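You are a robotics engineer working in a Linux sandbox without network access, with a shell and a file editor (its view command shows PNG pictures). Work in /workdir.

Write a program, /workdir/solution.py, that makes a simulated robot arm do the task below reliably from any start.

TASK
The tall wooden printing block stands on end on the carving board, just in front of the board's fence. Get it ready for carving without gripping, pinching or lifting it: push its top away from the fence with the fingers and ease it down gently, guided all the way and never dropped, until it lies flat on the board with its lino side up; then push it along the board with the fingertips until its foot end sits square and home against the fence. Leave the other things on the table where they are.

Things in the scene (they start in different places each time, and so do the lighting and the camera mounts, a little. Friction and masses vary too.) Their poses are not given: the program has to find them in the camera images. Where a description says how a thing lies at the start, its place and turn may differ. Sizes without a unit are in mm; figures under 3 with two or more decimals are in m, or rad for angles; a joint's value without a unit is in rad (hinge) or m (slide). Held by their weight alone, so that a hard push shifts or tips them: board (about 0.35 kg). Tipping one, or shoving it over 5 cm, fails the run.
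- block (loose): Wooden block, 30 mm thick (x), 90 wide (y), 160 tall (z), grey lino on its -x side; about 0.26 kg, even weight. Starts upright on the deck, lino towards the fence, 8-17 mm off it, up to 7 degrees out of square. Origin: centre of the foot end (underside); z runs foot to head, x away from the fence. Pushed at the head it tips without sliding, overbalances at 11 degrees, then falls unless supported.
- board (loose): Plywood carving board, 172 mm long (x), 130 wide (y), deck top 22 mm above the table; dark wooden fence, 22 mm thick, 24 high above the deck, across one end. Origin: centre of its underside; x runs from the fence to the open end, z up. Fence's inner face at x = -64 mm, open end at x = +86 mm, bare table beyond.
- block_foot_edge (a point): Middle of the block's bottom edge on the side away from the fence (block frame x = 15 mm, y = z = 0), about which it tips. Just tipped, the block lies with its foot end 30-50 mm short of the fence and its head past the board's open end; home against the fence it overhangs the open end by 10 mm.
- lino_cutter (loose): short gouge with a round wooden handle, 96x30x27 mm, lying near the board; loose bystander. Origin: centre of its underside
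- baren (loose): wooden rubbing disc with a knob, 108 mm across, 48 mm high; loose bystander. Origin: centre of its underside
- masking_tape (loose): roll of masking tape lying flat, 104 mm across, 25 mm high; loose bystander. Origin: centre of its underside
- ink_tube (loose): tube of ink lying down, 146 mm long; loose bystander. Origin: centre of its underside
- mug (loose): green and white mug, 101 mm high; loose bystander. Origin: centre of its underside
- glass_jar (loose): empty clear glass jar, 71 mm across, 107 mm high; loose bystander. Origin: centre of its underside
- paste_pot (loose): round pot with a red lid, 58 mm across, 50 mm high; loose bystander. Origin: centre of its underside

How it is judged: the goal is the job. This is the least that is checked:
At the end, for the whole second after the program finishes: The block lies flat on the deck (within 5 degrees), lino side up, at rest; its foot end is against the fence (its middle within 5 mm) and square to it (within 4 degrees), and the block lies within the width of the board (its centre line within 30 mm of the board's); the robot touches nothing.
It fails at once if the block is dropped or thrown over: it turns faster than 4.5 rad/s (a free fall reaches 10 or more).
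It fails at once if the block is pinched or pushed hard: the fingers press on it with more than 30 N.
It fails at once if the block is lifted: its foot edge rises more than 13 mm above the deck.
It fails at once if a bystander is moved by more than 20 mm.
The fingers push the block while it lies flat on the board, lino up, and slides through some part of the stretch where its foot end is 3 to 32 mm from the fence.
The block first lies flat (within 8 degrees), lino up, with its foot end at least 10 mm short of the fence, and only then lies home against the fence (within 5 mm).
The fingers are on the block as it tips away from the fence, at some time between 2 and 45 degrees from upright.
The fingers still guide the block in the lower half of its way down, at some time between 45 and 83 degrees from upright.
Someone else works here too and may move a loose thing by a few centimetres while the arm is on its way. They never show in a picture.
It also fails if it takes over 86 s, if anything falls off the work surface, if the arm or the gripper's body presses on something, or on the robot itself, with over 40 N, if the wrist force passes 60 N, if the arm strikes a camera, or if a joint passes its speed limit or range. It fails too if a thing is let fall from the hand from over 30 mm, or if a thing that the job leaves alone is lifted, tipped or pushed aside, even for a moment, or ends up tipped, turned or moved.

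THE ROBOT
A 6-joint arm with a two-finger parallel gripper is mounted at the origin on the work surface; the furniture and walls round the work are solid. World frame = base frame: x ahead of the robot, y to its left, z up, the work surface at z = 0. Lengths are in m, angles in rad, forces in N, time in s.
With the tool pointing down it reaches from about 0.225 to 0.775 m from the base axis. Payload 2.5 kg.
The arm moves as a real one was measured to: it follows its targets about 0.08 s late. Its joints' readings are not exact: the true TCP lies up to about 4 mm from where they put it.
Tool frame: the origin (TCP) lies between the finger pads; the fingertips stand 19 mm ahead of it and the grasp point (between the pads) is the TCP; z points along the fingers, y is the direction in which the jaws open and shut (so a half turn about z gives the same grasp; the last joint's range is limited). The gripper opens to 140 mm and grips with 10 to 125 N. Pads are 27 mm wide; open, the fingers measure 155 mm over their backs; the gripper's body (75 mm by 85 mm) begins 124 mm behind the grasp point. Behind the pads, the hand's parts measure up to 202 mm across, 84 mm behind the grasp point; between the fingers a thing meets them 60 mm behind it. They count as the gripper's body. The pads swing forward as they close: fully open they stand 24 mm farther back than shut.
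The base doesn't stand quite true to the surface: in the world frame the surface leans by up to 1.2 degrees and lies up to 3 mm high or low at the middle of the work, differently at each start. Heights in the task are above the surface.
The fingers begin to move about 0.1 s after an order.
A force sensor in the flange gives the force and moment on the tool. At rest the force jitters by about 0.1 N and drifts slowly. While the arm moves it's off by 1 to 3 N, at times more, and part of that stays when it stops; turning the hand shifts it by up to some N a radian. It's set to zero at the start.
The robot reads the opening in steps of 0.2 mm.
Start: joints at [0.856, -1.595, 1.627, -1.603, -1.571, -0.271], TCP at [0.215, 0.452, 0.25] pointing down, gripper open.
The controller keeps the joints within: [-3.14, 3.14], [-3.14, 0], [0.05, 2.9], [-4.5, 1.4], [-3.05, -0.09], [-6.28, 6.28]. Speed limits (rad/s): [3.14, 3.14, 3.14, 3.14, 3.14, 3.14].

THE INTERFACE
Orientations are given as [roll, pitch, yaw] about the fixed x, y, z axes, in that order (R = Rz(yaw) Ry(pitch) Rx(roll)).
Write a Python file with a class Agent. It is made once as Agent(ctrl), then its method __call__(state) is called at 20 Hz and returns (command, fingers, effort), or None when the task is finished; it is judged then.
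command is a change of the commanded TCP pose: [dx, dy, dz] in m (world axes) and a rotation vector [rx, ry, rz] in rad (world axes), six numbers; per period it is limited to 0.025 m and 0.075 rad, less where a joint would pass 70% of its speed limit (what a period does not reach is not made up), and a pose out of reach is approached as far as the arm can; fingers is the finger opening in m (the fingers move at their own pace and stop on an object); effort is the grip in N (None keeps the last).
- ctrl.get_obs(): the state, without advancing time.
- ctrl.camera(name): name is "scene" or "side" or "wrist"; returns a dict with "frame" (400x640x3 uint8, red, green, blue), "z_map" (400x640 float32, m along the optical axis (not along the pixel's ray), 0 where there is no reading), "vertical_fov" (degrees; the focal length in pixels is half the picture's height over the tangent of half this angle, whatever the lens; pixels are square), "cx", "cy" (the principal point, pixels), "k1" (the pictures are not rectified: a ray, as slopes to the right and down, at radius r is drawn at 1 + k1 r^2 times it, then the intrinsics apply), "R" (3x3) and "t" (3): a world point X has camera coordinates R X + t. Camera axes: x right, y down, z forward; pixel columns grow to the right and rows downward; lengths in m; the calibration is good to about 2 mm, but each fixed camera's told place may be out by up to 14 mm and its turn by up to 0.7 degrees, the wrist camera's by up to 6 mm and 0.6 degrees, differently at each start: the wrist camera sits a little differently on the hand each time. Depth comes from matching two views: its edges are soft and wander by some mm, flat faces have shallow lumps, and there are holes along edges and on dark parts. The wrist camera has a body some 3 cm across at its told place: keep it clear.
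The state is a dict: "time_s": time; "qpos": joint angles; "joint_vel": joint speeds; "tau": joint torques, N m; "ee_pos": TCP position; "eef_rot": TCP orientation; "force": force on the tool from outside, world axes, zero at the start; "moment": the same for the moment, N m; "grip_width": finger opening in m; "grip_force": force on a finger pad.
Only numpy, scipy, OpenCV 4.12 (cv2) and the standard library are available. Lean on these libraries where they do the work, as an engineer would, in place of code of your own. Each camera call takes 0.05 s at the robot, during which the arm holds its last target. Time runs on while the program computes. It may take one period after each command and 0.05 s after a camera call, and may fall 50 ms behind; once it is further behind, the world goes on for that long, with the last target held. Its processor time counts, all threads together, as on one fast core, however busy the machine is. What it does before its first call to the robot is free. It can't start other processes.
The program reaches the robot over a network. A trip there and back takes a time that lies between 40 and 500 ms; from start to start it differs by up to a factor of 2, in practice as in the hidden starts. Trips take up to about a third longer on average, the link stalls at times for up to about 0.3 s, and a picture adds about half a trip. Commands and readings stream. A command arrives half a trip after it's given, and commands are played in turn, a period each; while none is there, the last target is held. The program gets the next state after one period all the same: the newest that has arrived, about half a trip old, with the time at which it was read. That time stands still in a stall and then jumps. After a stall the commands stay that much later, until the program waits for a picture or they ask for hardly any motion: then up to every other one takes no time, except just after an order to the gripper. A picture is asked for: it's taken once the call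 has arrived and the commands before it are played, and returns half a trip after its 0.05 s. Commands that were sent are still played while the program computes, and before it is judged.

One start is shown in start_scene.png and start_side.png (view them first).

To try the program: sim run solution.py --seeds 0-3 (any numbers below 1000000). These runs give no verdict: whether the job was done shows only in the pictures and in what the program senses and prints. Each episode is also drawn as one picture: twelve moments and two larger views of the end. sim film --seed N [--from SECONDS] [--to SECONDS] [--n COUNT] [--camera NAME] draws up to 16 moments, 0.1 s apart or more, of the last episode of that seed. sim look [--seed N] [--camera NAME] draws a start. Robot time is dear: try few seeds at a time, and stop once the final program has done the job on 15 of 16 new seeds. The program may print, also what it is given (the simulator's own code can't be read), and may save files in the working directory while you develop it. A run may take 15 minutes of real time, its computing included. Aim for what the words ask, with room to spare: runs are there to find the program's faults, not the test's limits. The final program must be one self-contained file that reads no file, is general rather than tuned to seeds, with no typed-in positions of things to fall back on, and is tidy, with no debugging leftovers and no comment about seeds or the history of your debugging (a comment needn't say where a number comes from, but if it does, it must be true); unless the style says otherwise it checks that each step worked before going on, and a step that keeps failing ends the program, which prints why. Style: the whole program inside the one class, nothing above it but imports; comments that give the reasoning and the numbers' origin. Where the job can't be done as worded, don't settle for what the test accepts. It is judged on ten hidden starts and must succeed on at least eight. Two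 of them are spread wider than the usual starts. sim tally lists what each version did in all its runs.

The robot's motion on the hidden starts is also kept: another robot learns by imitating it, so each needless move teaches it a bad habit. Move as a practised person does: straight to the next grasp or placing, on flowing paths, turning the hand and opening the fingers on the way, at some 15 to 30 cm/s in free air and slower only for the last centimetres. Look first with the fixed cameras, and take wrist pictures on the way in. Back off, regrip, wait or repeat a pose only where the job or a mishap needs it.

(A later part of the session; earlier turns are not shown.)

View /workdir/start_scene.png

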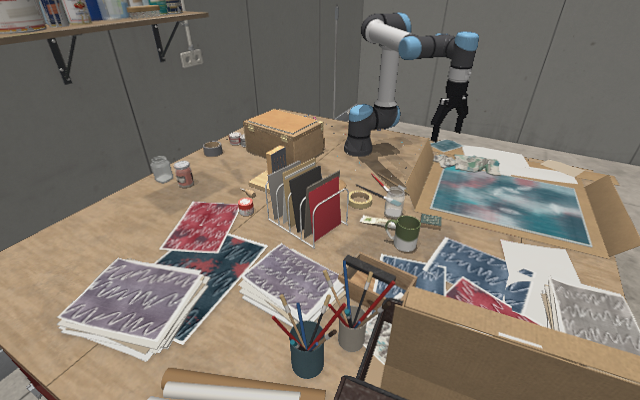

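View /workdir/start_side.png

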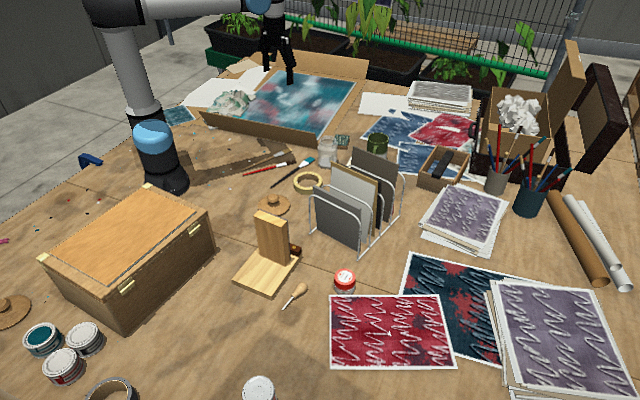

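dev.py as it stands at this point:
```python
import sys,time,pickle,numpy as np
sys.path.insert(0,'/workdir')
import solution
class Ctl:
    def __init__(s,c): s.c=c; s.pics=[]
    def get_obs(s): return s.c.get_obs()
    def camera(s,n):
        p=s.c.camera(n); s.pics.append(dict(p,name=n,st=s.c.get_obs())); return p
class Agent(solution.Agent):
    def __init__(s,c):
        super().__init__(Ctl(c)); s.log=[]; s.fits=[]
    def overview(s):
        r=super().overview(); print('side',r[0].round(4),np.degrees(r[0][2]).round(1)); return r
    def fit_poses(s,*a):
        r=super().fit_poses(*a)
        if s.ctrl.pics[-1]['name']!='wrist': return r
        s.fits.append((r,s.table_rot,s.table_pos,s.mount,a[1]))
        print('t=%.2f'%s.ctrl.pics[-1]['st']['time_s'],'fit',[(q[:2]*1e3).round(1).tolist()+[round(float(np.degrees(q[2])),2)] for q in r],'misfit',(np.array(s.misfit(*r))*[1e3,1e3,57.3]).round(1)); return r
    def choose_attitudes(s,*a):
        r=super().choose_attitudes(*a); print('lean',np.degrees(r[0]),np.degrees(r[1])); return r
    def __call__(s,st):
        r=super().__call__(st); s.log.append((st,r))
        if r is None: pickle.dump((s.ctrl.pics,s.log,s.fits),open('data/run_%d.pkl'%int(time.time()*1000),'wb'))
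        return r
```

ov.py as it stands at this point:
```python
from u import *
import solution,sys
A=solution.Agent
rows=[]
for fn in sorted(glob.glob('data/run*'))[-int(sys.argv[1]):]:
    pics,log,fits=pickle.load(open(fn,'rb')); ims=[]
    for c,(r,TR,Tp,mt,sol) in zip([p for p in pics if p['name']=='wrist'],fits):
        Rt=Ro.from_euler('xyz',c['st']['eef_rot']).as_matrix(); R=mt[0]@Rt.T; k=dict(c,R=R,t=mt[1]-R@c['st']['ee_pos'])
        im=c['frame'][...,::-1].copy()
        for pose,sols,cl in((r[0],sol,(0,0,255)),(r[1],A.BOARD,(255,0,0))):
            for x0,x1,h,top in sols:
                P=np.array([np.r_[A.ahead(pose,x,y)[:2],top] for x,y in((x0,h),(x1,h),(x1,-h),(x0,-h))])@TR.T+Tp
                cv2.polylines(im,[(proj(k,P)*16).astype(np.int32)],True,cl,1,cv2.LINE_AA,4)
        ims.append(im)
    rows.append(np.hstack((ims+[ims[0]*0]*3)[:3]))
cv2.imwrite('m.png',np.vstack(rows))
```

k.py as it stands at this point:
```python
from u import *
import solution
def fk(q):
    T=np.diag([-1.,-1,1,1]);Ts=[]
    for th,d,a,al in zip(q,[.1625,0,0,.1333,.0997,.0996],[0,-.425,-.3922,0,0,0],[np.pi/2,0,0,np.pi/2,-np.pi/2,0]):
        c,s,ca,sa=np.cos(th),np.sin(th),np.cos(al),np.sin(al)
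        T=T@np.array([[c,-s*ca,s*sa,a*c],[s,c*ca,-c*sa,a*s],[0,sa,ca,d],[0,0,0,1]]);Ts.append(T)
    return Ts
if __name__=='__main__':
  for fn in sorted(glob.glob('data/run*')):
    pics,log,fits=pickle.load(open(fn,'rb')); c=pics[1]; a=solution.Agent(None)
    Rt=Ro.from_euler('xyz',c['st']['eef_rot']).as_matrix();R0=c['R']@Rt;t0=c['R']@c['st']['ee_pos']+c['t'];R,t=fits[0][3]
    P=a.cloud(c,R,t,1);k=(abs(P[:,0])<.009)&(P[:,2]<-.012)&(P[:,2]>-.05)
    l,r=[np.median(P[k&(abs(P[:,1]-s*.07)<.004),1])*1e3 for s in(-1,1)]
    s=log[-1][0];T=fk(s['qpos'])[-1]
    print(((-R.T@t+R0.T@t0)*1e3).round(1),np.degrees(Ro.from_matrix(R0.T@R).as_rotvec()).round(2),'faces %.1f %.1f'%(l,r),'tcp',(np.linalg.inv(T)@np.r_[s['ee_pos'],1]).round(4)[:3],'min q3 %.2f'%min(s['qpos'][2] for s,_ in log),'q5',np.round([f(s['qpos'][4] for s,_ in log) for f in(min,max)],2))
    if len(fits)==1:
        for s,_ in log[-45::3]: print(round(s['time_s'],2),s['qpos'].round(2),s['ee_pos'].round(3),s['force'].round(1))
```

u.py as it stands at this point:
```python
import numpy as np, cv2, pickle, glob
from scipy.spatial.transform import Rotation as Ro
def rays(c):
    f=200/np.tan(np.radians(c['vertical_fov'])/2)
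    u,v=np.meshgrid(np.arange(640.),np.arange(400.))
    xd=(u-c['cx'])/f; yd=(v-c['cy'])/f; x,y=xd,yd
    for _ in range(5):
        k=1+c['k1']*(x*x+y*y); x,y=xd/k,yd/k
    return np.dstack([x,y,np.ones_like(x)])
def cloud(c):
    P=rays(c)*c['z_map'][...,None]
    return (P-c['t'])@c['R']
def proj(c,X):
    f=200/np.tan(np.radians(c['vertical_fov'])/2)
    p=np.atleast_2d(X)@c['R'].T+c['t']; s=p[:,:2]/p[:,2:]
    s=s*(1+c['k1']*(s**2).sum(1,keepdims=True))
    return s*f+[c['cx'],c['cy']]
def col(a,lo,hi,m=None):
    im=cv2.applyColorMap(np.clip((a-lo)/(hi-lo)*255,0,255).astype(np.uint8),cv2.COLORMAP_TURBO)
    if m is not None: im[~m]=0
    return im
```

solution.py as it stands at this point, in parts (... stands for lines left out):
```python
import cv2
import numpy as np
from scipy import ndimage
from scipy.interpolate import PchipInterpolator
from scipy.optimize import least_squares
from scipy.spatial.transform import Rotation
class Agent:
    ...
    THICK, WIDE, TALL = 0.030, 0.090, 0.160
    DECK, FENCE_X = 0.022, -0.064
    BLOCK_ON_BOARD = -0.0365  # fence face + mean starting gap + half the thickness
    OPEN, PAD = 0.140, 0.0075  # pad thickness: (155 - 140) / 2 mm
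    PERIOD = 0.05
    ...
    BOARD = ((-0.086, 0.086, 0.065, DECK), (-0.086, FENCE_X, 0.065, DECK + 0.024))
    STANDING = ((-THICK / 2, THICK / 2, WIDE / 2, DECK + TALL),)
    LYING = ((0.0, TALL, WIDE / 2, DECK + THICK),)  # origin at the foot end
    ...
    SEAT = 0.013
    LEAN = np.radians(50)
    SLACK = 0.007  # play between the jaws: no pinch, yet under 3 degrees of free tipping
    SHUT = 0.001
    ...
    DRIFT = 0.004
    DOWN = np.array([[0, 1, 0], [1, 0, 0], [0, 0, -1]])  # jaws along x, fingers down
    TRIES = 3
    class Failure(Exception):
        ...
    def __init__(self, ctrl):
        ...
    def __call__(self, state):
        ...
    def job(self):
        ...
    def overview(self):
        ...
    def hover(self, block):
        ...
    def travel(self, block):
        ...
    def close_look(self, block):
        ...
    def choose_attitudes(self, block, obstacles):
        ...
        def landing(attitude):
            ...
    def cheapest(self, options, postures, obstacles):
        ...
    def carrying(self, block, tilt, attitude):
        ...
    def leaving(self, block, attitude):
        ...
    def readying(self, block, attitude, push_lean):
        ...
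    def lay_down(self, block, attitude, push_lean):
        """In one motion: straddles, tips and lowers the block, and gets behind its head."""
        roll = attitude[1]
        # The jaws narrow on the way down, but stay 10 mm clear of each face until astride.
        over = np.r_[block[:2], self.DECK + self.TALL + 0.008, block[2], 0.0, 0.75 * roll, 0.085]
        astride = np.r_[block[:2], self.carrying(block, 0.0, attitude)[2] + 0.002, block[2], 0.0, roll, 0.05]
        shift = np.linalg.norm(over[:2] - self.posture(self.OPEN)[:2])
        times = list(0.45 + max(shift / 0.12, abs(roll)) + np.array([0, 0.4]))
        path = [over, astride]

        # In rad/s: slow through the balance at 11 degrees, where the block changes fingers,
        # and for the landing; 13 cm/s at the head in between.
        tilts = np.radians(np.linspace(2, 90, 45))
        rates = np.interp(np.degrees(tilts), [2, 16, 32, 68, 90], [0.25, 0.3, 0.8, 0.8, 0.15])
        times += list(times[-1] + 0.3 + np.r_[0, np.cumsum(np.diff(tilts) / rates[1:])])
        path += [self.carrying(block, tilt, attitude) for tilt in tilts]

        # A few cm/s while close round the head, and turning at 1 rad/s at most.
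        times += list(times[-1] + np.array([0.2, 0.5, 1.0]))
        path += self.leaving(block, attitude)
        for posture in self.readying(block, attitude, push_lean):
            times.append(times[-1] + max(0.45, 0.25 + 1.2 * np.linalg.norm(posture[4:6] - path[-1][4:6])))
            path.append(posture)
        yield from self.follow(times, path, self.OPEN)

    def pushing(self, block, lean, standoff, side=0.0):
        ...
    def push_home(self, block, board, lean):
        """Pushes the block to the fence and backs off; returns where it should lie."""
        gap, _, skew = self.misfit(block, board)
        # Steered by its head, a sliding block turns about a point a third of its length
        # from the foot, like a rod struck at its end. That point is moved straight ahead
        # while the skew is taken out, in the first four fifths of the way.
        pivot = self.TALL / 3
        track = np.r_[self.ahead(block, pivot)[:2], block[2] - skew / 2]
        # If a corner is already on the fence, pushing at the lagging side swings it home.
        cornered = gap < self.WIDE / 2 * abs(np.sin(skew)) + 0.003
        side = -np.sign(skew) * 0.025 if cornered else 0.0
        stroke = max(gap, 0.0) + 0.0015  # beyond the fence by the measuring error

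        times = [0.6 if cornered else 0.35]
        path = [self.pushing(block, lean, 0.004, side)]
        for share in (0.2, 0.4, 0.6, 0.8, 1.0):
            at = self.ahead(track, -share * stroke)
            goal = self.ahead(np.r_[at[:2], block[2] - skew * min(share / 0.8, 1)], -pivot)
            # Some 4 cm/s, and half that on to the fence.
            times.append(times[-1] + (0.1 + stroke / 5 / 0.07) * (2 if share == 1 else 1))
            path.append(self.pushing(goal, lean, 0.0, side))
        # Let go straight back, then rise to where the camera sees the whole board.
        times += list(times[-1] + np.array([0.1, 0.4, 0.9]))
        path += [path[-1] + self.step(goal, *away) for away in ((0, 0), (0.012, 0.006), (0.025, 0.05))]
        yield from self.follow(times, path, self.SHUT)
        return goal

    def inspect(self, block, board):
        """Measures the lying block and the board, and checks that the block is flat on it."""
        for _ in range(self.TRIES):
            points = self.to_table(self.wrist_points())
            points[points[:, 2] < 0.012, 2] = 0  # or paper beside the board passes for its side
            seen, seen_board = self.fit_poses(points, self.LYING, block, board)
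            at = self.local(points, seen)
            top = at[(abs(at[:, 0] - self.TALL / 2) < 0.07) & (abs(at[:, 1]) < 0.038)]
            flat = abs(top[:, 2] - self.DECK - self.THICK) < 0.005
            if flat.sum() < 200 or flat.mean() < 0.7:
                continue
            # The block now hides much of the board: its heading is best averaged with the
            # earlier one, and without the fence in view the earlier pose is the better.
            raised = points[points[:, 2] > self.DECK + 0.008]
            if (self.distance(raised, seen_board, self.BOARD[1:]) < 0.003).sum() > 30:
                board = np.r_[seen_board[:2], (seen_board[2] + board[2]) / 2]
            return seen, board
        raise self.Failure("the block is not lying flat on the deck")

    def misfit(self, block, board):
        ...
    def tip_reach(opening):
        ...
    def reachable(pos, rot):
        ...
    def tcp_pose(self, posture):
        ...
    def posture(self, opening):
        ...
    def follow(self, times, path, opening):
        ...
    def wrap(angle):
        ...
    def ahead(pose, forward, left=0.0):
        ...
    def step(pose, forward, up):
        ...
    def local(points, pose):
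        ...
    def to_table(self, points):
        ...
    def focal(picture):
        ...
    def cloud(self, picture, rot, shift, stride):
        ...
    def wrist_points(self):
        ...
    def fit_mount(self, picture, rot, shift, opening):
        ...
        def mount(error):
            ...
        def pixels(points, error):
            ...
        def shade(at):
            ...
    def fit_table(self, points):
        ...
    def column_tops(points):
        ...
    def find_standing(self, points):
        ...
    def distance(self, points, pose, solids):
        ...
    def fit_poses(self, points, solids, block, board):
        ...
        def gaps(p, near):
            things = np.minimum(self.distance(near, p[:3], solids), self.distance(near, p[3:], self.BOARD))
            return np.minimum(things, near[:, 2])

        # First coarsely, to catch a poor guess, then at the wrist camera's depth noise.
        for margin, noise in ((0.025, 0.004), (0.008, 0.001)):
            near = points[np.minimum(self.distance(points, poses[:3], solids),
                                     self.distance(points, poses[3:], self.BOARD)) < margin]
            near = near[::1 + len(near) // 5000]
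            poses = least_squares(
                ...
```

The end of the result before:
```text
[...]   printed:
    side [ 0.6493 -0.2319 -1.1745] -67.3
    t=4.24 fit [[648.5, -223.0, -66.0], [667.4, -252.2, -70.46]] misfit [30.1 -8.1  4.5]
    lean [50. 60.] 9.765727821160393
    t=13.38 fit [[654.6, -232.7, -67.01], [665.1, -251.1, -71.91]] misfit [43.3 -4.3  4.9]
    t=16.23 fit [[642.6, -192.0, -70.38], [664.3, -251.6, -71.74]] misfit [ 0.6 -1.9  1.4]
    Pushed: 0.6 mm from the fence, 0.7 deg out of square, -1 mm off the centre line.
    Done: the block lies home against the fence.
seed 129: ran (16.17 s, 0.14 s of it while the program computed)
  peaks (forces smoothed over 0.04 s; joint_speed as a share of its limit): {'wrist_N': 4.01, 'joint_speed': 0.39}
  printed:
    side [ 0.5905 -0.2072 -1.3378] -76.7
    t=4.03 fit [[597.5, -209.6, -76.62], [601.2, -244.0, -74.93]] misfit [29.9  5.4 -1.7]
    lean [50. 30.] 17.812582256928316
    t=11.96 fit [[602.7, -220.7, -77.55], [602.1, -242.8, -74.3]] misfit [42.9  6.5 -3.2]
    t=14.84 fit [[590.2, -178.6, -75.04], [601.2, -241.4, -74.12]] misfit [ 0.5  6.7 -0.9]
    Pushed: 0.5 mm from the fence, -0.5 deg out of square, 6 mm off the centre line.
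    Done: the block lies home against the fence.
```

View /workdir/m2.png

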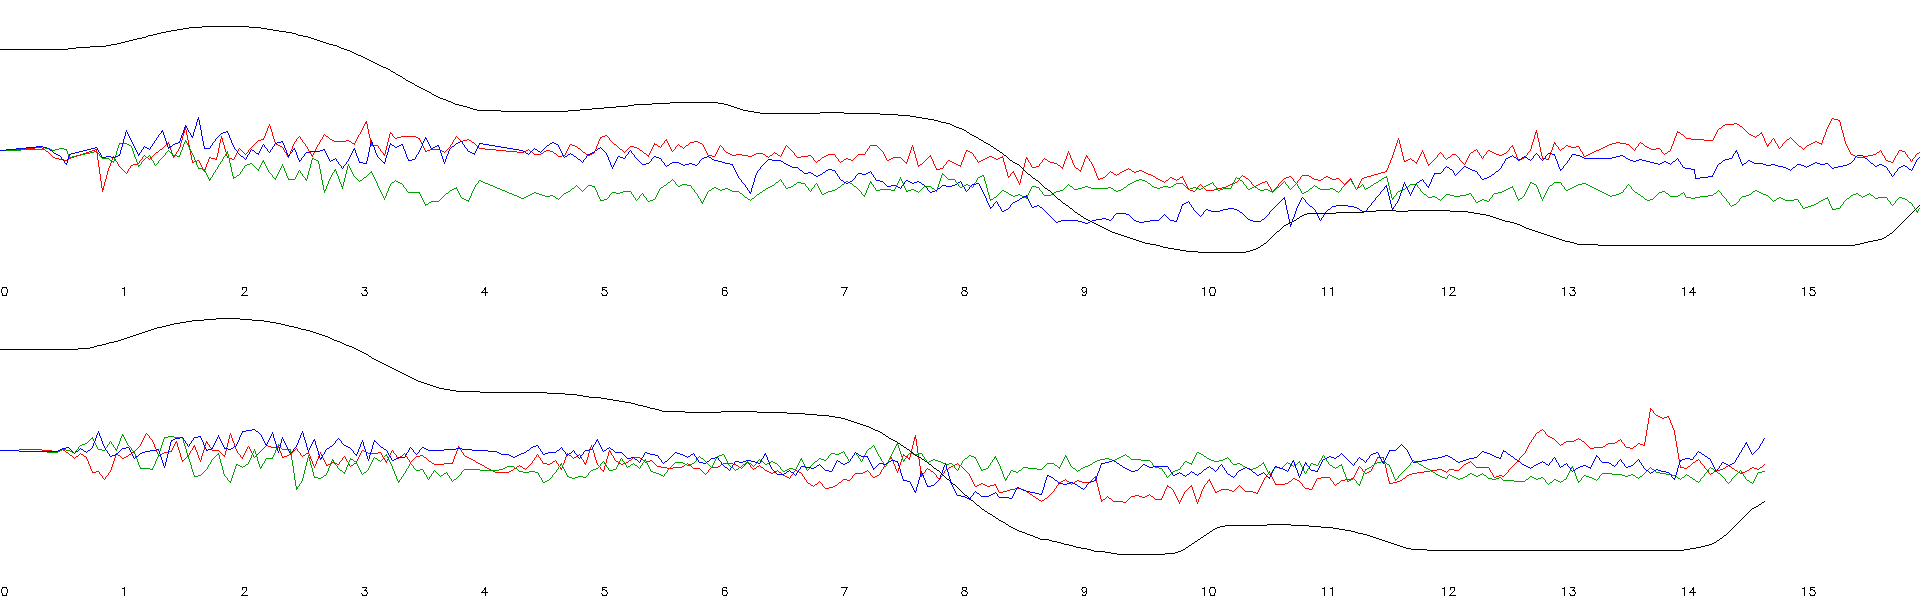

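```bash
cd /workdir; sim run solution.py --seeds 5000-5007 | tee f1.txt | grep -v drawn
```

```text
seed 5000: ran (14.08 s, 0.05 s of it while the program computed)
  peaks (forces smoothed over 0.04 s; joint_speed as a share of its limit): {'wrist_N': 6.22, 'joint_speed': 0.21}
  printed:
    Pushed: 0.5 mm from the fence, -0.2 deg out of square, -4 mm off the centre line.
    Done: the block lies home against the fence.
seed 5001: ran (13.97 s, 0.05 s of it while the program computed)
  peaks (forces smoothed over 0.04 s; joint_speed as a share of its limit): {'wrist_N': 5.28, 'joint_speed': 0.24}
  printed:
    Pushed: 0.1 mm from the fence, -0.1 deg out of square, 0 mm off the centre line.
    Done: the block lies home against the fence.
seed 5002: ran (14.6 s, 0.05 s of it while the program computed)
  peaks (forces smoothed over 0.04 s; joint_speed as a share of its limit): {'wrist_N': 4.65, 'joint_speed': 0.22}
  printed:
    Pushed: 0.1 mm from the fence, -0.3 deg out of square, -6 mm off the centre line.
    Done: the block lies home against the fence.
seed 5003: ran (15.39 s, 0.11 s of it while the program computed)
  peaks (forces smoothed over 0.04 s; joint_speed as a share of its limit): {'wrist_N': 2.84, 'joint_speed': 0.23}
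  printed:
    Pushed: -0.6 mm from the fence, -0.4 deg out of square, 7 mm off the centre line.
    Done: the block lies home against the fence.
seed 5004: ran (14.12 s, 0.21 s of it while the program computed)
  peaks (forces smoothed over 0.04 s; joint_speed as a share of its limit): {'wrist_N': 3.5, 'joint_speed': 0.27}
  printed:
    Pushed: -0.2 mm from the fence, -0.0 deg out of square, -2 mm off the centre line.
    Done: the block lies home against the fence.
seed 5005: ran (14.27 s, 0.17 s of it while the program computed)
  peaks (forces smoothed over 0.04 s; joint_speed as a share of its limit): {'wrist_N': 5.66, 'joint_speed': 0.23}
  printed:
    Pushed: -0.5 mm from the fence, -0.2 deg out of square, -2 mm off the centre line.
    Done: the block lies home against the fence.
seed 5006: ran (14.43 s, 0.12 s of it while the program computed)
  peaks (forces smoothed over 0.04 s; joint_speed as a share of its limit): {'wrist_N': 7.98, 'joint_speed': 0.24}
  printed:
    Pushed: 0.2 mm from the fence, 0.3 deg out of square, -15 mm off the centre line.
    Done: the block lies home against the fence.
seed 5007: ran (16.0 s, 0.06 s of it while the program computed)
  peaks (forces smoothed over 0.04 s; joint_speed as a share of its limit): {'wrist_N': 2.79, 'joint_speed': 0.42}
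  printed:
    Pushed: 0.3 mm from the fence, -0.6 deg out of square, -2 mm off the centre line.
    Done: the block lies home against the fence.
8 run
```

```bash
cd /workdir; sim run solution.py --seeds 5008-5015 | tee f2.txt | grep -v drawn; python3 -c "
import cv2,numpy as np,re
fs=re.findall(r'picture: (\S+)',open('f1.txt').read()+open('f2.txt').read())
im=[cv2.imread(f)[675:] for f in fs]
im=[np.hstack([i[100:400,60:400],i[140:440,720:1020]]) for i in im]
while len(im)%3: im.append(im[0]*0)
cv2.imwrite('m.png',np.vstack([np.hstack(im[i:i+3]) for i in range(0,len(im),3)]))"; sim film --seed 5007 --from 5.0 --to 11 --n 16 --camera wrist; cp $(ls -t pics/part*|head -1) m2.png; sim tally | tail -30
```

View /workdir/m.png

View /workdir/m2.png

```text
seed 5008: ran (15.03 s, 0.19 s of it while the program computed)
  peaks (forces smoothed over 0.04 s; joint_speed as a share of its limit): {'wrist_N': 3.25, 'joint_speed': 0.33}
  printed:
    Pushed: -0.2 mm from the fence, -0.5 deg out of square, -4 mm off the centre line.
    Done: the block lies home against the fence.
seed 5009: ran (14.29 s, 0.14 s of it while the program computed)
  peaks (forces smoothed over 0.04 s; joint_speed as a share of its limit): {'wrist_N': 2.77, 'joint_speed': 0.24}
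  printed:
    Pushed: -0.0 mm from the fence, -0.1 deg out of square, -1 mm off the centre line.
    Done: the block lies home against the fence.
seed 5010: ran (14.53 s, 0.05 s of it while the program computed)
  peaks (forces smoothed over 0.04 s; joint_speed as a share of its limit): {'wrist_N': 6.43, 'joint_speed': 0.24}
  printed:
    Pushed: 0.6 mm from the fence, -0.1 deg out of square, -1 mm off the centre line.
    Done: the block lies home against the fence.
seed 5011: ran (14.63 s, 0.12 s of it while the program computed)
  peaks (forces smoothed over 0.04 s; joint_speed as a share of its limit): {'wrist_N': 4.15, 'joint_speed': 0.22}
  printed:
    Pushed: -0.3 mm from the fence, -0.3 deg out of square, -2 mm off the centre line.
    Done: the block lies home against the fence.
seed 5012: ran (14.83 s, 0.18 s of it while the program computed)
  peaks (forces smoothed over 0.04 s; joint_speed as a share of its limit): {'wrist_N': 40.32, 'joint_speed': 0.22}
  printed:
    Pushed: 15.2 mm from the fence, 2.9 deg out of square, -12 mm off the centre line.
    Stopped: the hand has run into something.
seed 5013: ran (14.37 s, 0.13 s of it while the program computed)
  peaks (forces smoothed over 0.04 s; joint_speed as a share of its limit): {'wrist_N': 6.26, 'joint_speed': 0.23}
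  printed:
    Pushed: 0.4 mm from the fence, 0.0 deg out of square, -10 mm off the centre line.
    Done: the block lies home against the fence.
seed 5014: ran (14.29 s, 0.05 s of it while the program computed)
  peaks (forces smoothed over 0.04 s; joint_speed as a share of its limit): {'wrist_N': 4.4, 'joint_speed': 0.24}
  printed:
    Pushed: 0.0 mm from the fence, -0.5 deg out of square, 6 mm off the centre line.
    Done: the block lies home against the fence.
seed 5015: ran (14.3 s, 0.17 s of it while the program computed)
  peaks (forces smoothed over 0.04 s; joint_speed as a share of its limit): {'wrist_N': 2.78, 'joint_speed': 0.24}
  printed:
    Pushed: 0.0 mm from the fence, -0.4 deg out of square, 8 mm off the centre line.
    Done: the block lies home against the fence.
8 run
picture: /workdir/pics/part_5_5007.png
version 1, cap.py: 1 runs, on seeds 2; peak wrist force 0 N, highest fall 0 mm, largest shift of a thing to be left alone 0 mm
version 2, cap2.py: 2 runs, on seeds 1-2; peak wrist force 3 N, highest fall 0 mm, largest shift of a thing to be left alone 0 mm
version 3, dev.py: 8 runs, on seeds 1-8; peak wrist force 42 N, highest fall 8 mm, largest shift of a thing to be left alone 0 mm
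version 4, dev.py: 13 runs, on seeds 7,100,104,110,117,126,129; peak wrist force 49 N, highest fall 0 mm, largest shift of a thing to be left alone 0 mm
version 5, solution.py as it stands: 16 runs, on seeds 5000-5015; peak wrist force 40 N, highest fall 0 mm, largest shift of a thing to be left alone 0 mm
```

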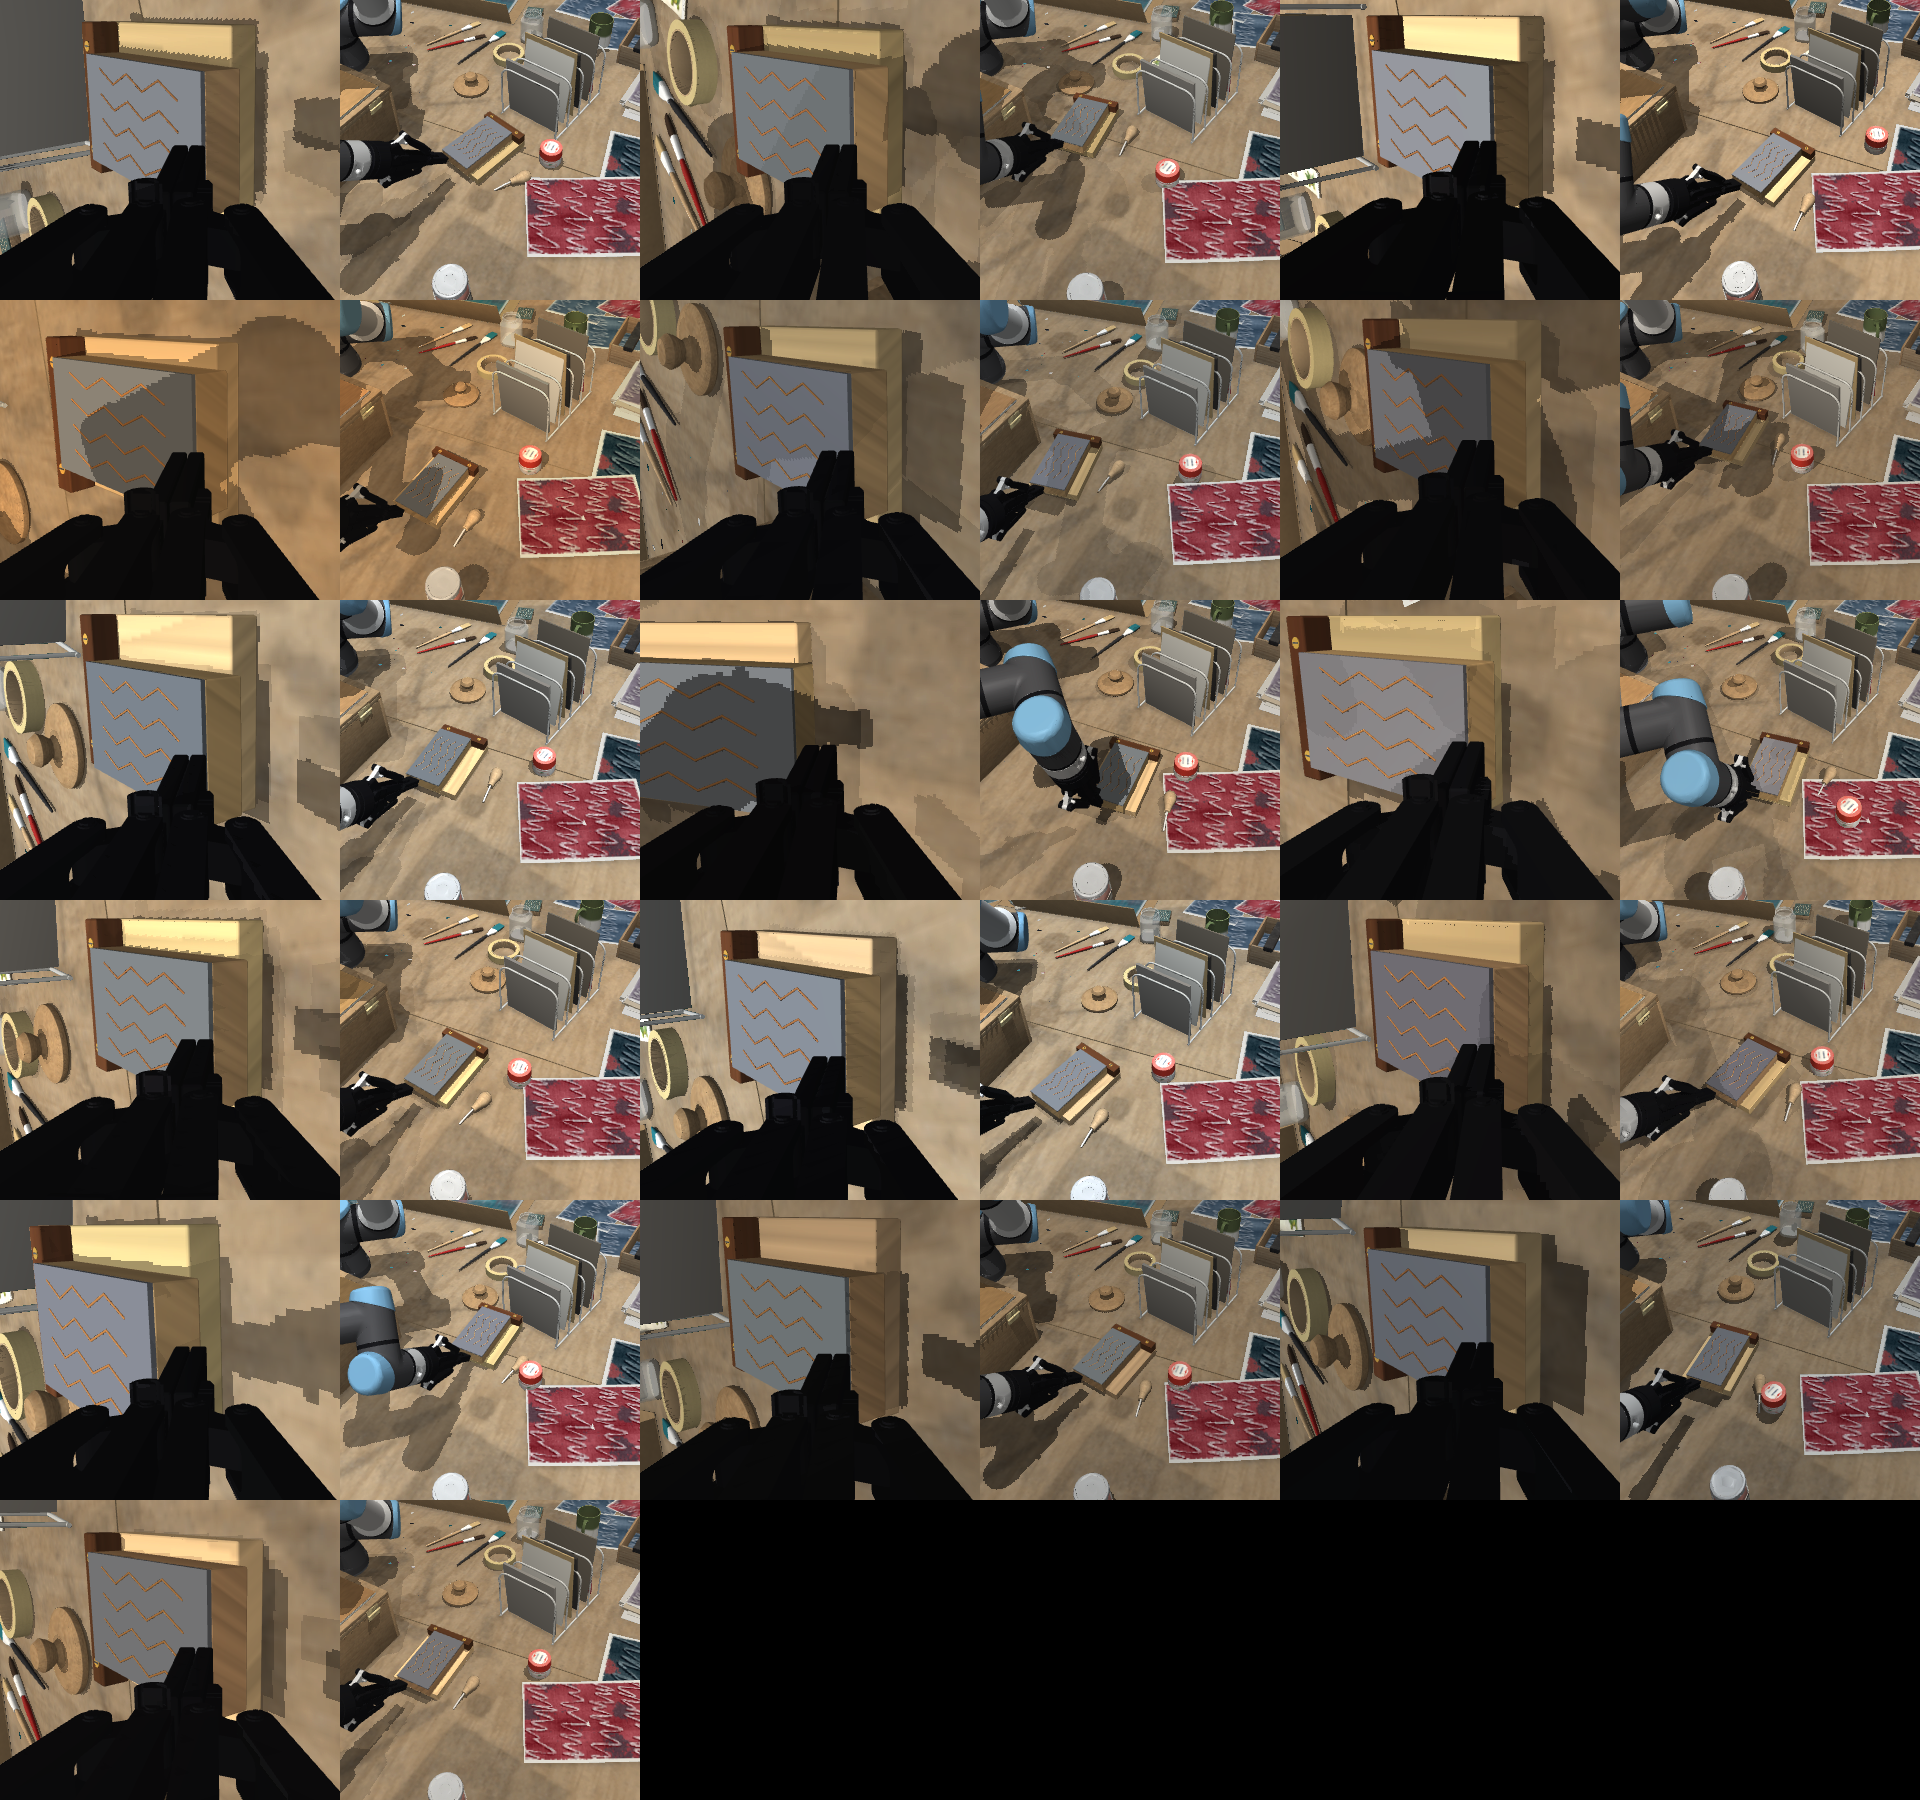

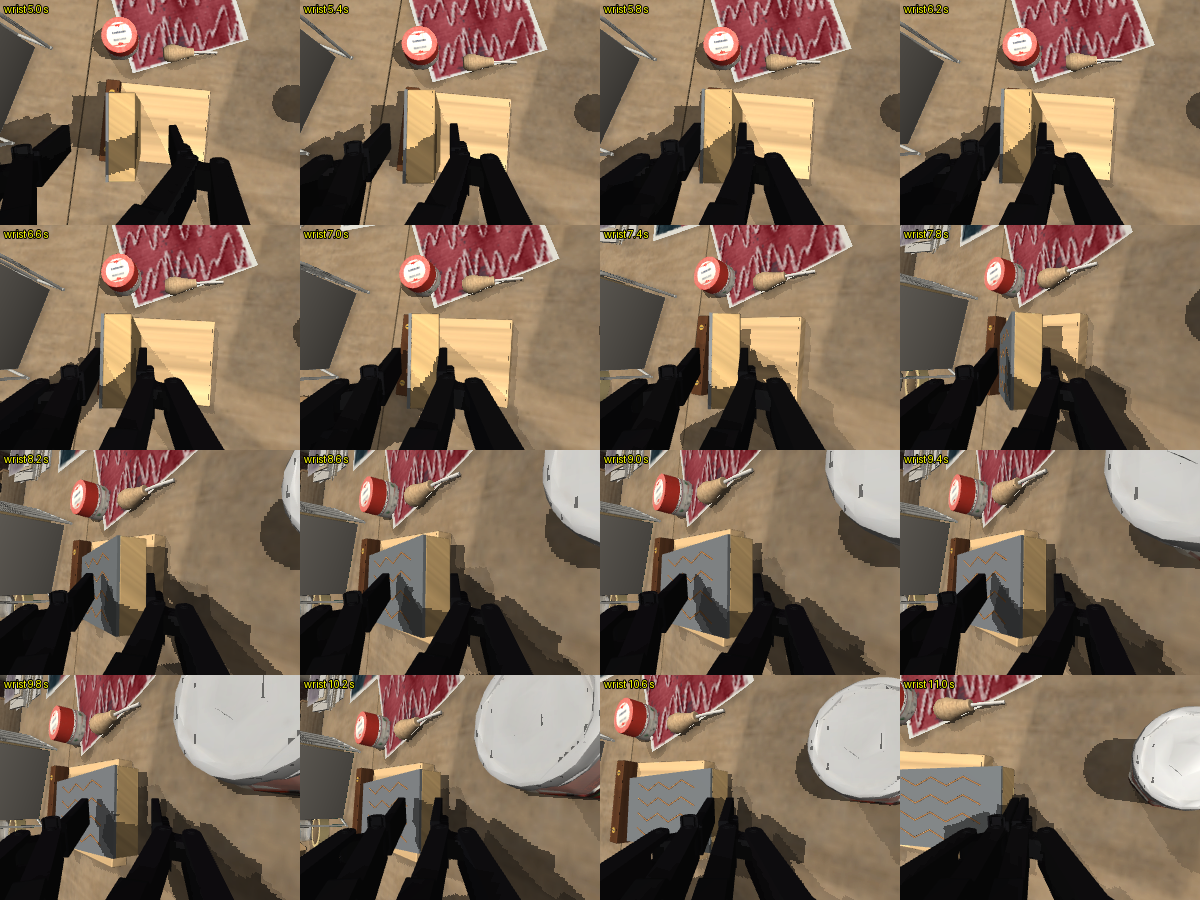

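```bash
cd /workdir; sim run dev.py --seeds 5012 | grep -v -e ' run$' -e drawn; python3 an.py 1; cp m.png m2.png; python3 ov.py 1; python3 k.py 2>&1| tail -1;  sim film --seed 5012 --from 9.5 --to 14.5 --n 16 --camera wrist; cp $(ls -t pics/part*|head -1) m3.png
```

View /workdir/m.png

View /workdir/m2.png

View /workdir/m3.png

```text
seed 5012: ran (14.77 s, 0.17 s of it while the program computed)
  peaks (forces smoothed over 0.04 s; joint_speed as a share of its limit): {'wrist_N': 39.29, 'joint_speed': 0.22}
  printed:
    side [ 0.5576 -0.0699 -1.708 ] -97.9
    t=3.52 fit [[552.3, -67.3, -96.54], [552.4, -104.0, -92.82]] misfit [27.4 -1.9 -3.7]
    lean [50.  0.] 50.0
    t=9.82 fit [[550.1, -76.9, -96.43], [551.1, -101.0, -91.31]] misfit [39.9 -1.6 -5.1]
    t=12.72 fit [[547.6, -36.5, -91.6], [557.5, -83.3, -98.48]] misfit [ 19.1 -16.7   6.9]
    Pushed: 18.3 mm from the fence, 3.7 deg out of square, -14 mm off the centre line.
    Stopped: the hand has run into something.
data/run_1799218496186.pkl
  table@land 0.0 deck 0.4 top 0.1
  table@land -1.1 deck 0.2 top -0.3
  table@land -0.8 deck 0.4 top 0.0
[ -677.6 -1148.3   345.1] [  84.91   27.16 -121.49] faces nan nan tcp [-0.0006 -0.0006  0.2253] min q3 1.21 q5 [-1.58 -1.03]
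picture: /workdir/pics/part_6_5012.png
```

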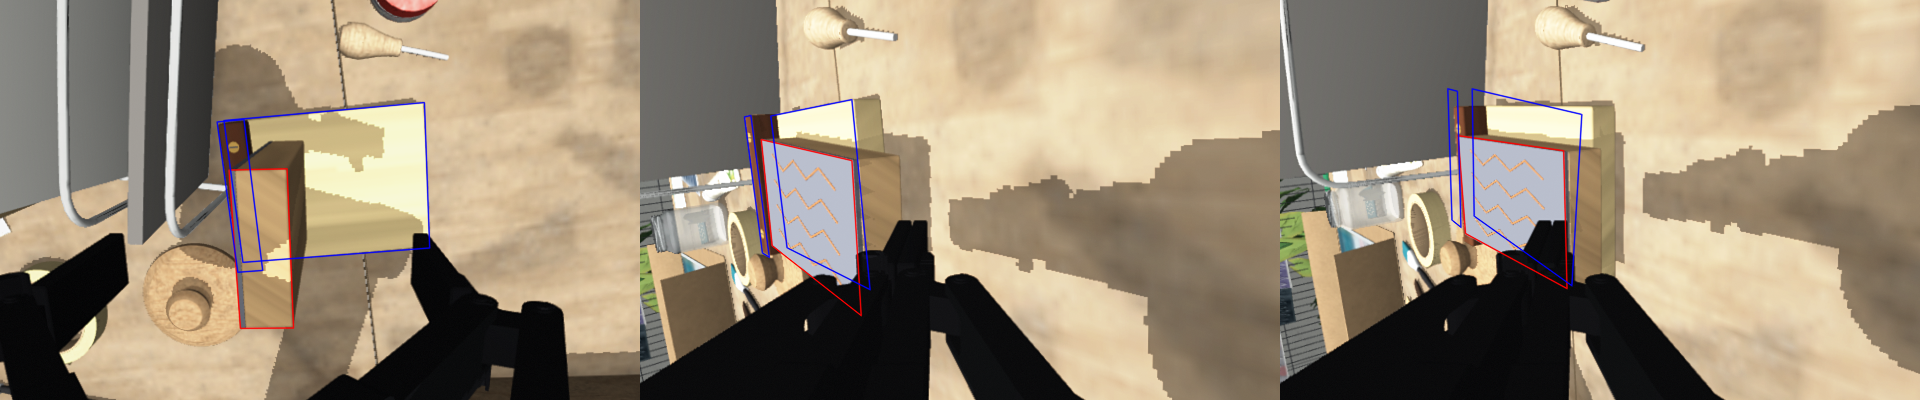

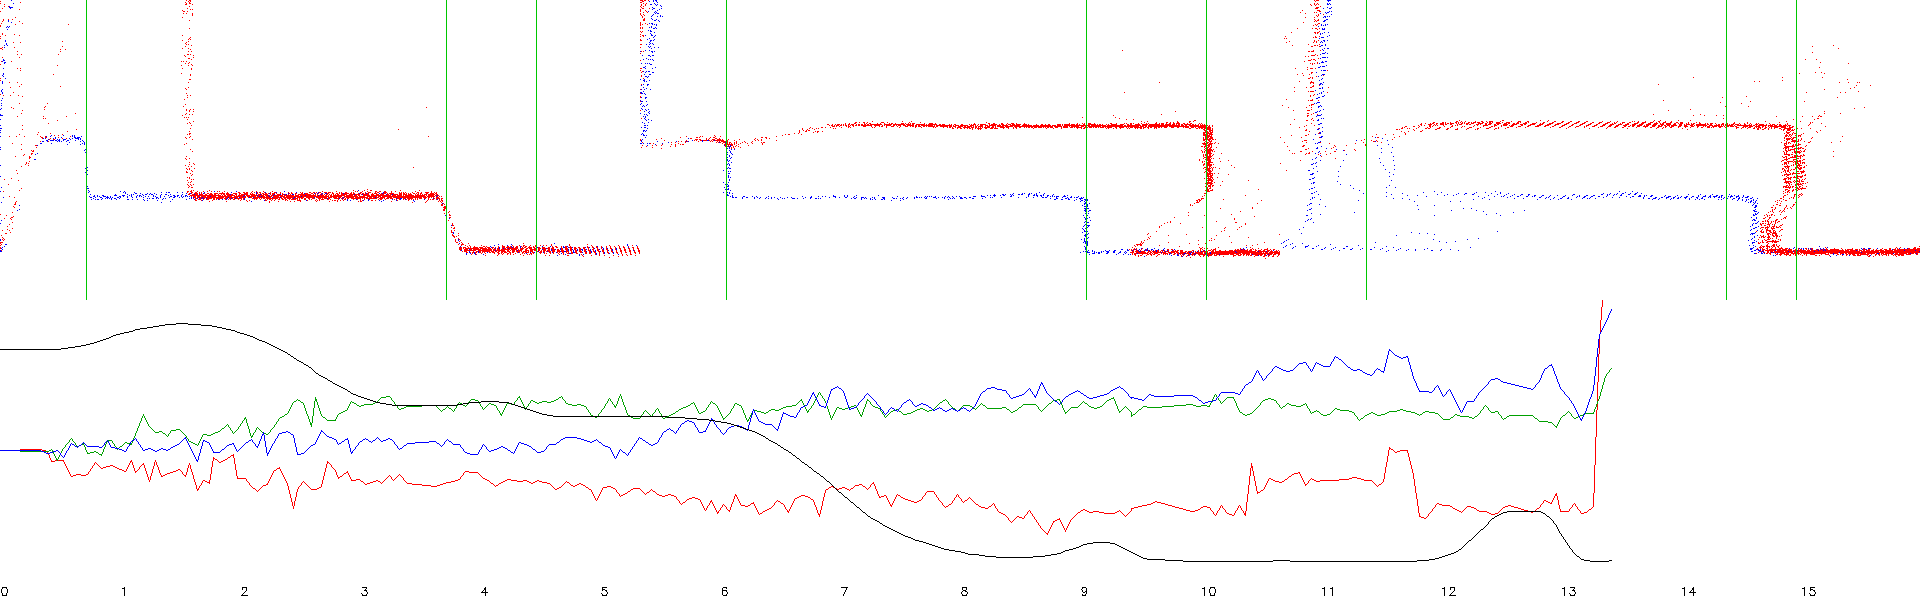

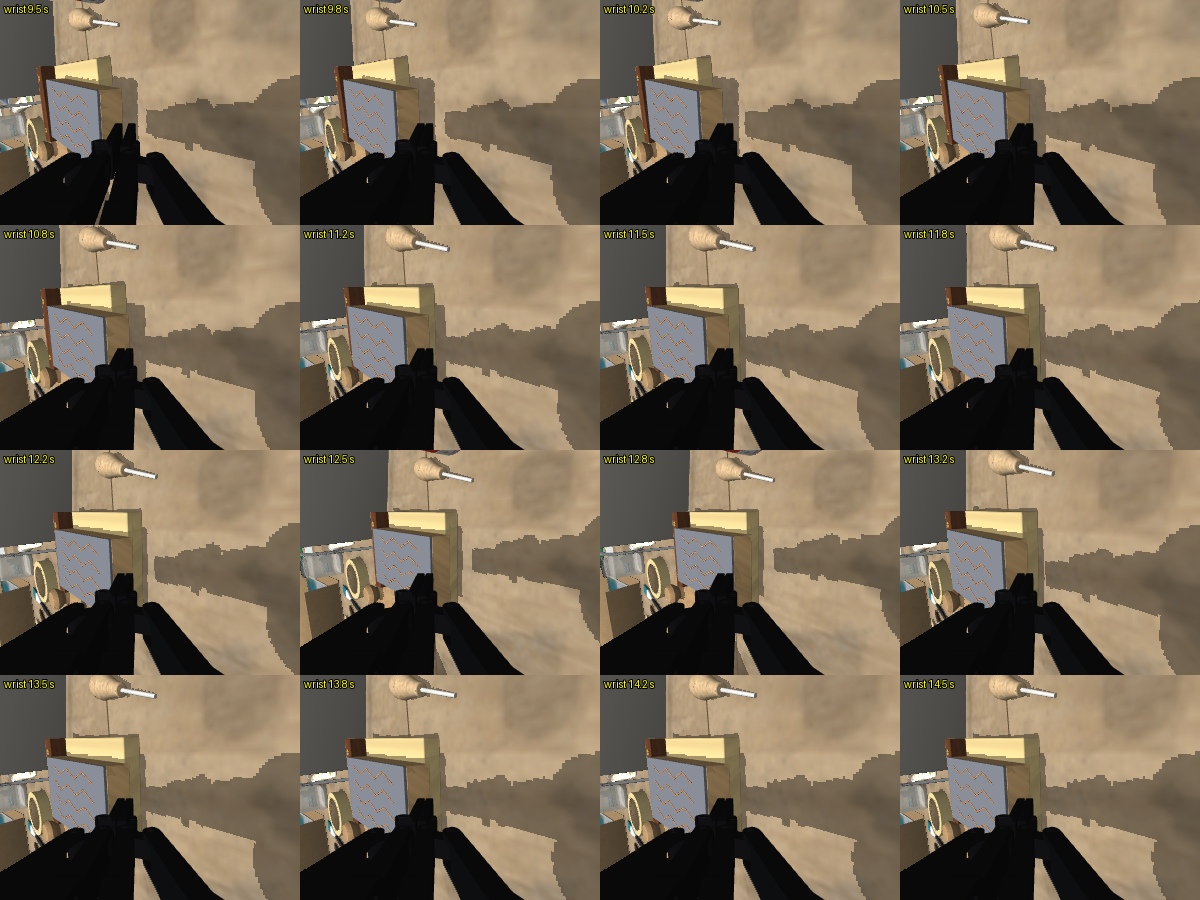

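```bash
cd /workdir; cp solution.py v5.py; python3 - <<'E'
s=open('solution.py').read()
def rep(a,b):
    global s
    assert s.count(a)==1,a
    s=s.replace(a,b)
rep('''            near = near[::1 + len(near) // 5000]
''','''            # Whatever stands up just behind the fence must not be taken for it.
            near = near[(self.local(near, poses[3:])[:, 0] > self.FENCE_X - 0.011) | (near[:, 2] < 0.005)]
            near = near[::1 + len(near) // 5000]
''')
rep('''            # The block now hides much of the board: its heading is best averaged with the
            # earlier one, and without the fence in view the earlier pose is the better.
            raised = points[points[:, 2] > self.DECK + 0.008]
            if (self.distance(raised, seen_board, self.BOARD[1:]) < 0.003).sum() > 30:
''','''            # The block now hides much of the board, and a push moves the board a mm or two
            # at most. So its heading is averaged with the earlier one, and a pose that has
            # jumped, or that rests on no sight of the fence, gives way to the earlier pose.
            raised = points[points[:, 2] > self.DECK + 0.008]
            fence_seen = (self.distance(raised, seen_board, self.BOARD[1:]) < 0.003).sum() > 30
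            if fence_seen and (abs(seen_board - board) < [0.007, 0.007, np.radians(3)]).all():
''')
rep("max(gap, 0.0) + 0.0015","max(gap, 0.0) + 0.001")
rep("0.75 * roll, 0.085]","0.75 * roll, 0.07]")
open('solution.py','w').write(s)
E
cat > reg.py <<'E'
from u import *
import solution,v5
f=lambda x:(np.array(x)*[1e3,1e3,57.3]).round(1)
for fn in sorted(glob.glob('data/run*')):
    pics,log,fits=pickle.load(open(fn,'rb')); W=[p for p in pics if p['name']=='wrist']
    if len(W)<3: continue
    for M in(v5,solution):
        class C:
            def camera(s,n): return W[s.i]
            def get_obs(s): return W[s.i]['st']
            i=0
        a=M.Agent(C());a.pos=np.zeros(3);a.table_rot,a.table_pos,a.mount=fits[0][1:4]
        try: next(a.close_look(fits[0][0][0]))
        except StopIteration as e: b,bd=e.value
        o=[f(a.misfit(b,bd))];lean=np.arccos(-Ro.from_euler('xyz',W[1]['st']['eef_rot']).as_matrix()[2,2]);bd=a.ahead(bd,-a.DRIFT*lean/a.LEAN)
        for i in(1,2):
            a.ctrl.i=i;b,b2=a.inspect(fits[i][0][0]+[.002,-.002,.01],bd);o+=[f(a.misfit(b,b2)),'kept' if b2 is bd else ''];bd=b2
        print('old' if M is v5 else ' new',*o,sep='\t')
E
OMP_NUM_THREADS=1 python3 reg.py
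```

```text
old	[27.6  4.4 -6.2]	[42.4  3.6 -6.7]		[ 0.7 -2.6  0.7]	
 new	[27.8  4.4 -6.4]	[42.4  3.6 -6.6]		[ 0.7 -2.7  0.5]	
old	[26.4 -2.2 -0.5]	[40.1 -0.5 -1.4]		[ 0.5  0.4 -0.2]	
 new	[25.7 -1.6 -1.1]	[39.9 -0.4 -1.9]		[ 0.3  0.9 -0.5]	
old	[23.5 -2.1 -5.4]	[38.5 -3.6 -5.9]		[-0.3 -5.9  0. ]	
 new	[23.  -1.9 -5.8]	[38.2 -3.4 -6.2]		[-0.9 -5.4 -0.5]	
old	[32.   2.8 -0.9]	[46.3  4.2 -2.4]		[1.  1.3 0.9]	
 new	[31.2  2.8 -1.7]	[46.1  4.3 -2.6]		[1.  1.1 0.8]	
old	[29.3 -2.9 -3.9]	[43.  -2.1 -4.9]		[ 0.6 -8.9  1.3]	
 new	[28.7 -2.4 -4.3]	[42.9 -1.8 -5.3]		[ 0.4 -8.7  1.1]	
old	[23.7 -1.5 -4.2]	[38.3 -1.9 -4.9]		[ 1.1 -8.1  2.4]	
 new	[23.4 -1.4 -4.5]	[38.1 -1.7 -5.1]		[ 1.1 -7.9  2.3]	
old	[30.5 -1.8 -2.4]	[45.4 -1.8 -1.9]		[ 0.2 -1.7  0.1]	
 new	[30.  -1.8 -2.6]	[44.8 -1.3 -2.2]		[ 0.1 -1.6 -0. ]	
old	[27.8  7.4  3.1]	[34.7  9.2  2.2]	kept	[2.5 8.2 1.9]	
 new	[26.3  7.6  2.6]	[33.1  9.4  2. ]	kept	[2.2 8.2 1.8]	
old	[30.5  5.2 -1.9]	[43.2  8.  -3.2]	kept	[-0.6  5.6 -0. ]	
 new	[30.   5.2 -1.9]	[42.8  8.  -3.2]	kept	[-0.8  5.8 -0.1]	
old	[24.7  8.1 -0.9]	[39.4  7.8 -1.7]		[0.4 6.5 0.1]	
 new	[23.5  8.5 -1.3]	[39.3  8.2 -1.9]		[ 0.3  6.4 -0. ]	
old	[24.3 -8.2  6.4]	[37.5 -6.3  5.8]		[ 0.3 -0.7 -0.4]	
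 new	[24.  -7.8  6.4]	[37.7 -6.4  5.8]		[ 0.3 -1.  -0.3]	
old	[27.  -3.8 -1.2]	[41.6 -4.7 -2. ]		[ 0.3 -6.1  0.2]	
 new	[27.2 -4.  -1.1]	[41.6 -4.6 -2. ]		[-0.  -5.8  0.1]	
old	[28.6  7.7  2.6]	[40.9  9.5  2. ]	kept	[0.8 9.  0.7]	
 new	[26.9  8.1  1.9]	[39.3  9.8  1.4]	kept	[0.8 9.5 0.3]	
old	[30.9 -8.6  5.4]	[41.2 -5.7  4.1]	kept	[ 0.4 -1.7  1.1]	
 new	[30.5 -8.8  5.3]	[40.8 -5.9  4. ]	kept	[ 0.5 -1.8  1.1]	
old	[31.2  1.8  5.4]	[43.4  4.3  4.9]		[ 0.6  8.5 -0.4]	
 new	[31.2  1.8  5.4]	[43.2  4.3  4.9]		[ 0.4  8.8 -0.6]	
old	[30.9 -8.6  5.4]	[42.6 -5.9  4.3]	kept	[ 0.4 -1.7  1.1]	
 new	[30.5 -8.8  5.3]	[42.3 -6.1  4.2]	kept	[ 0.4 -1.7  1.1]	
old	[29.9  5.4 -1.7]	[43.3  7.5 -2.6]	kept	[ 0.4  6.4 -0.5]	
 new	[29.1  5.6 -2.1]	[42.4  7.6 -3.2]	kept	[ 0.5  6.5 -0.8]	
old	[27.  -1.7 -4.3]	[39.9 -1.8 -4.5]		[ 18.2 -14.2   3.6]	
 new	[26.6 -1.9 -4.1]	[39.5 -1.2 -4.8]		[-0.3 -4.3 -0.3]
```

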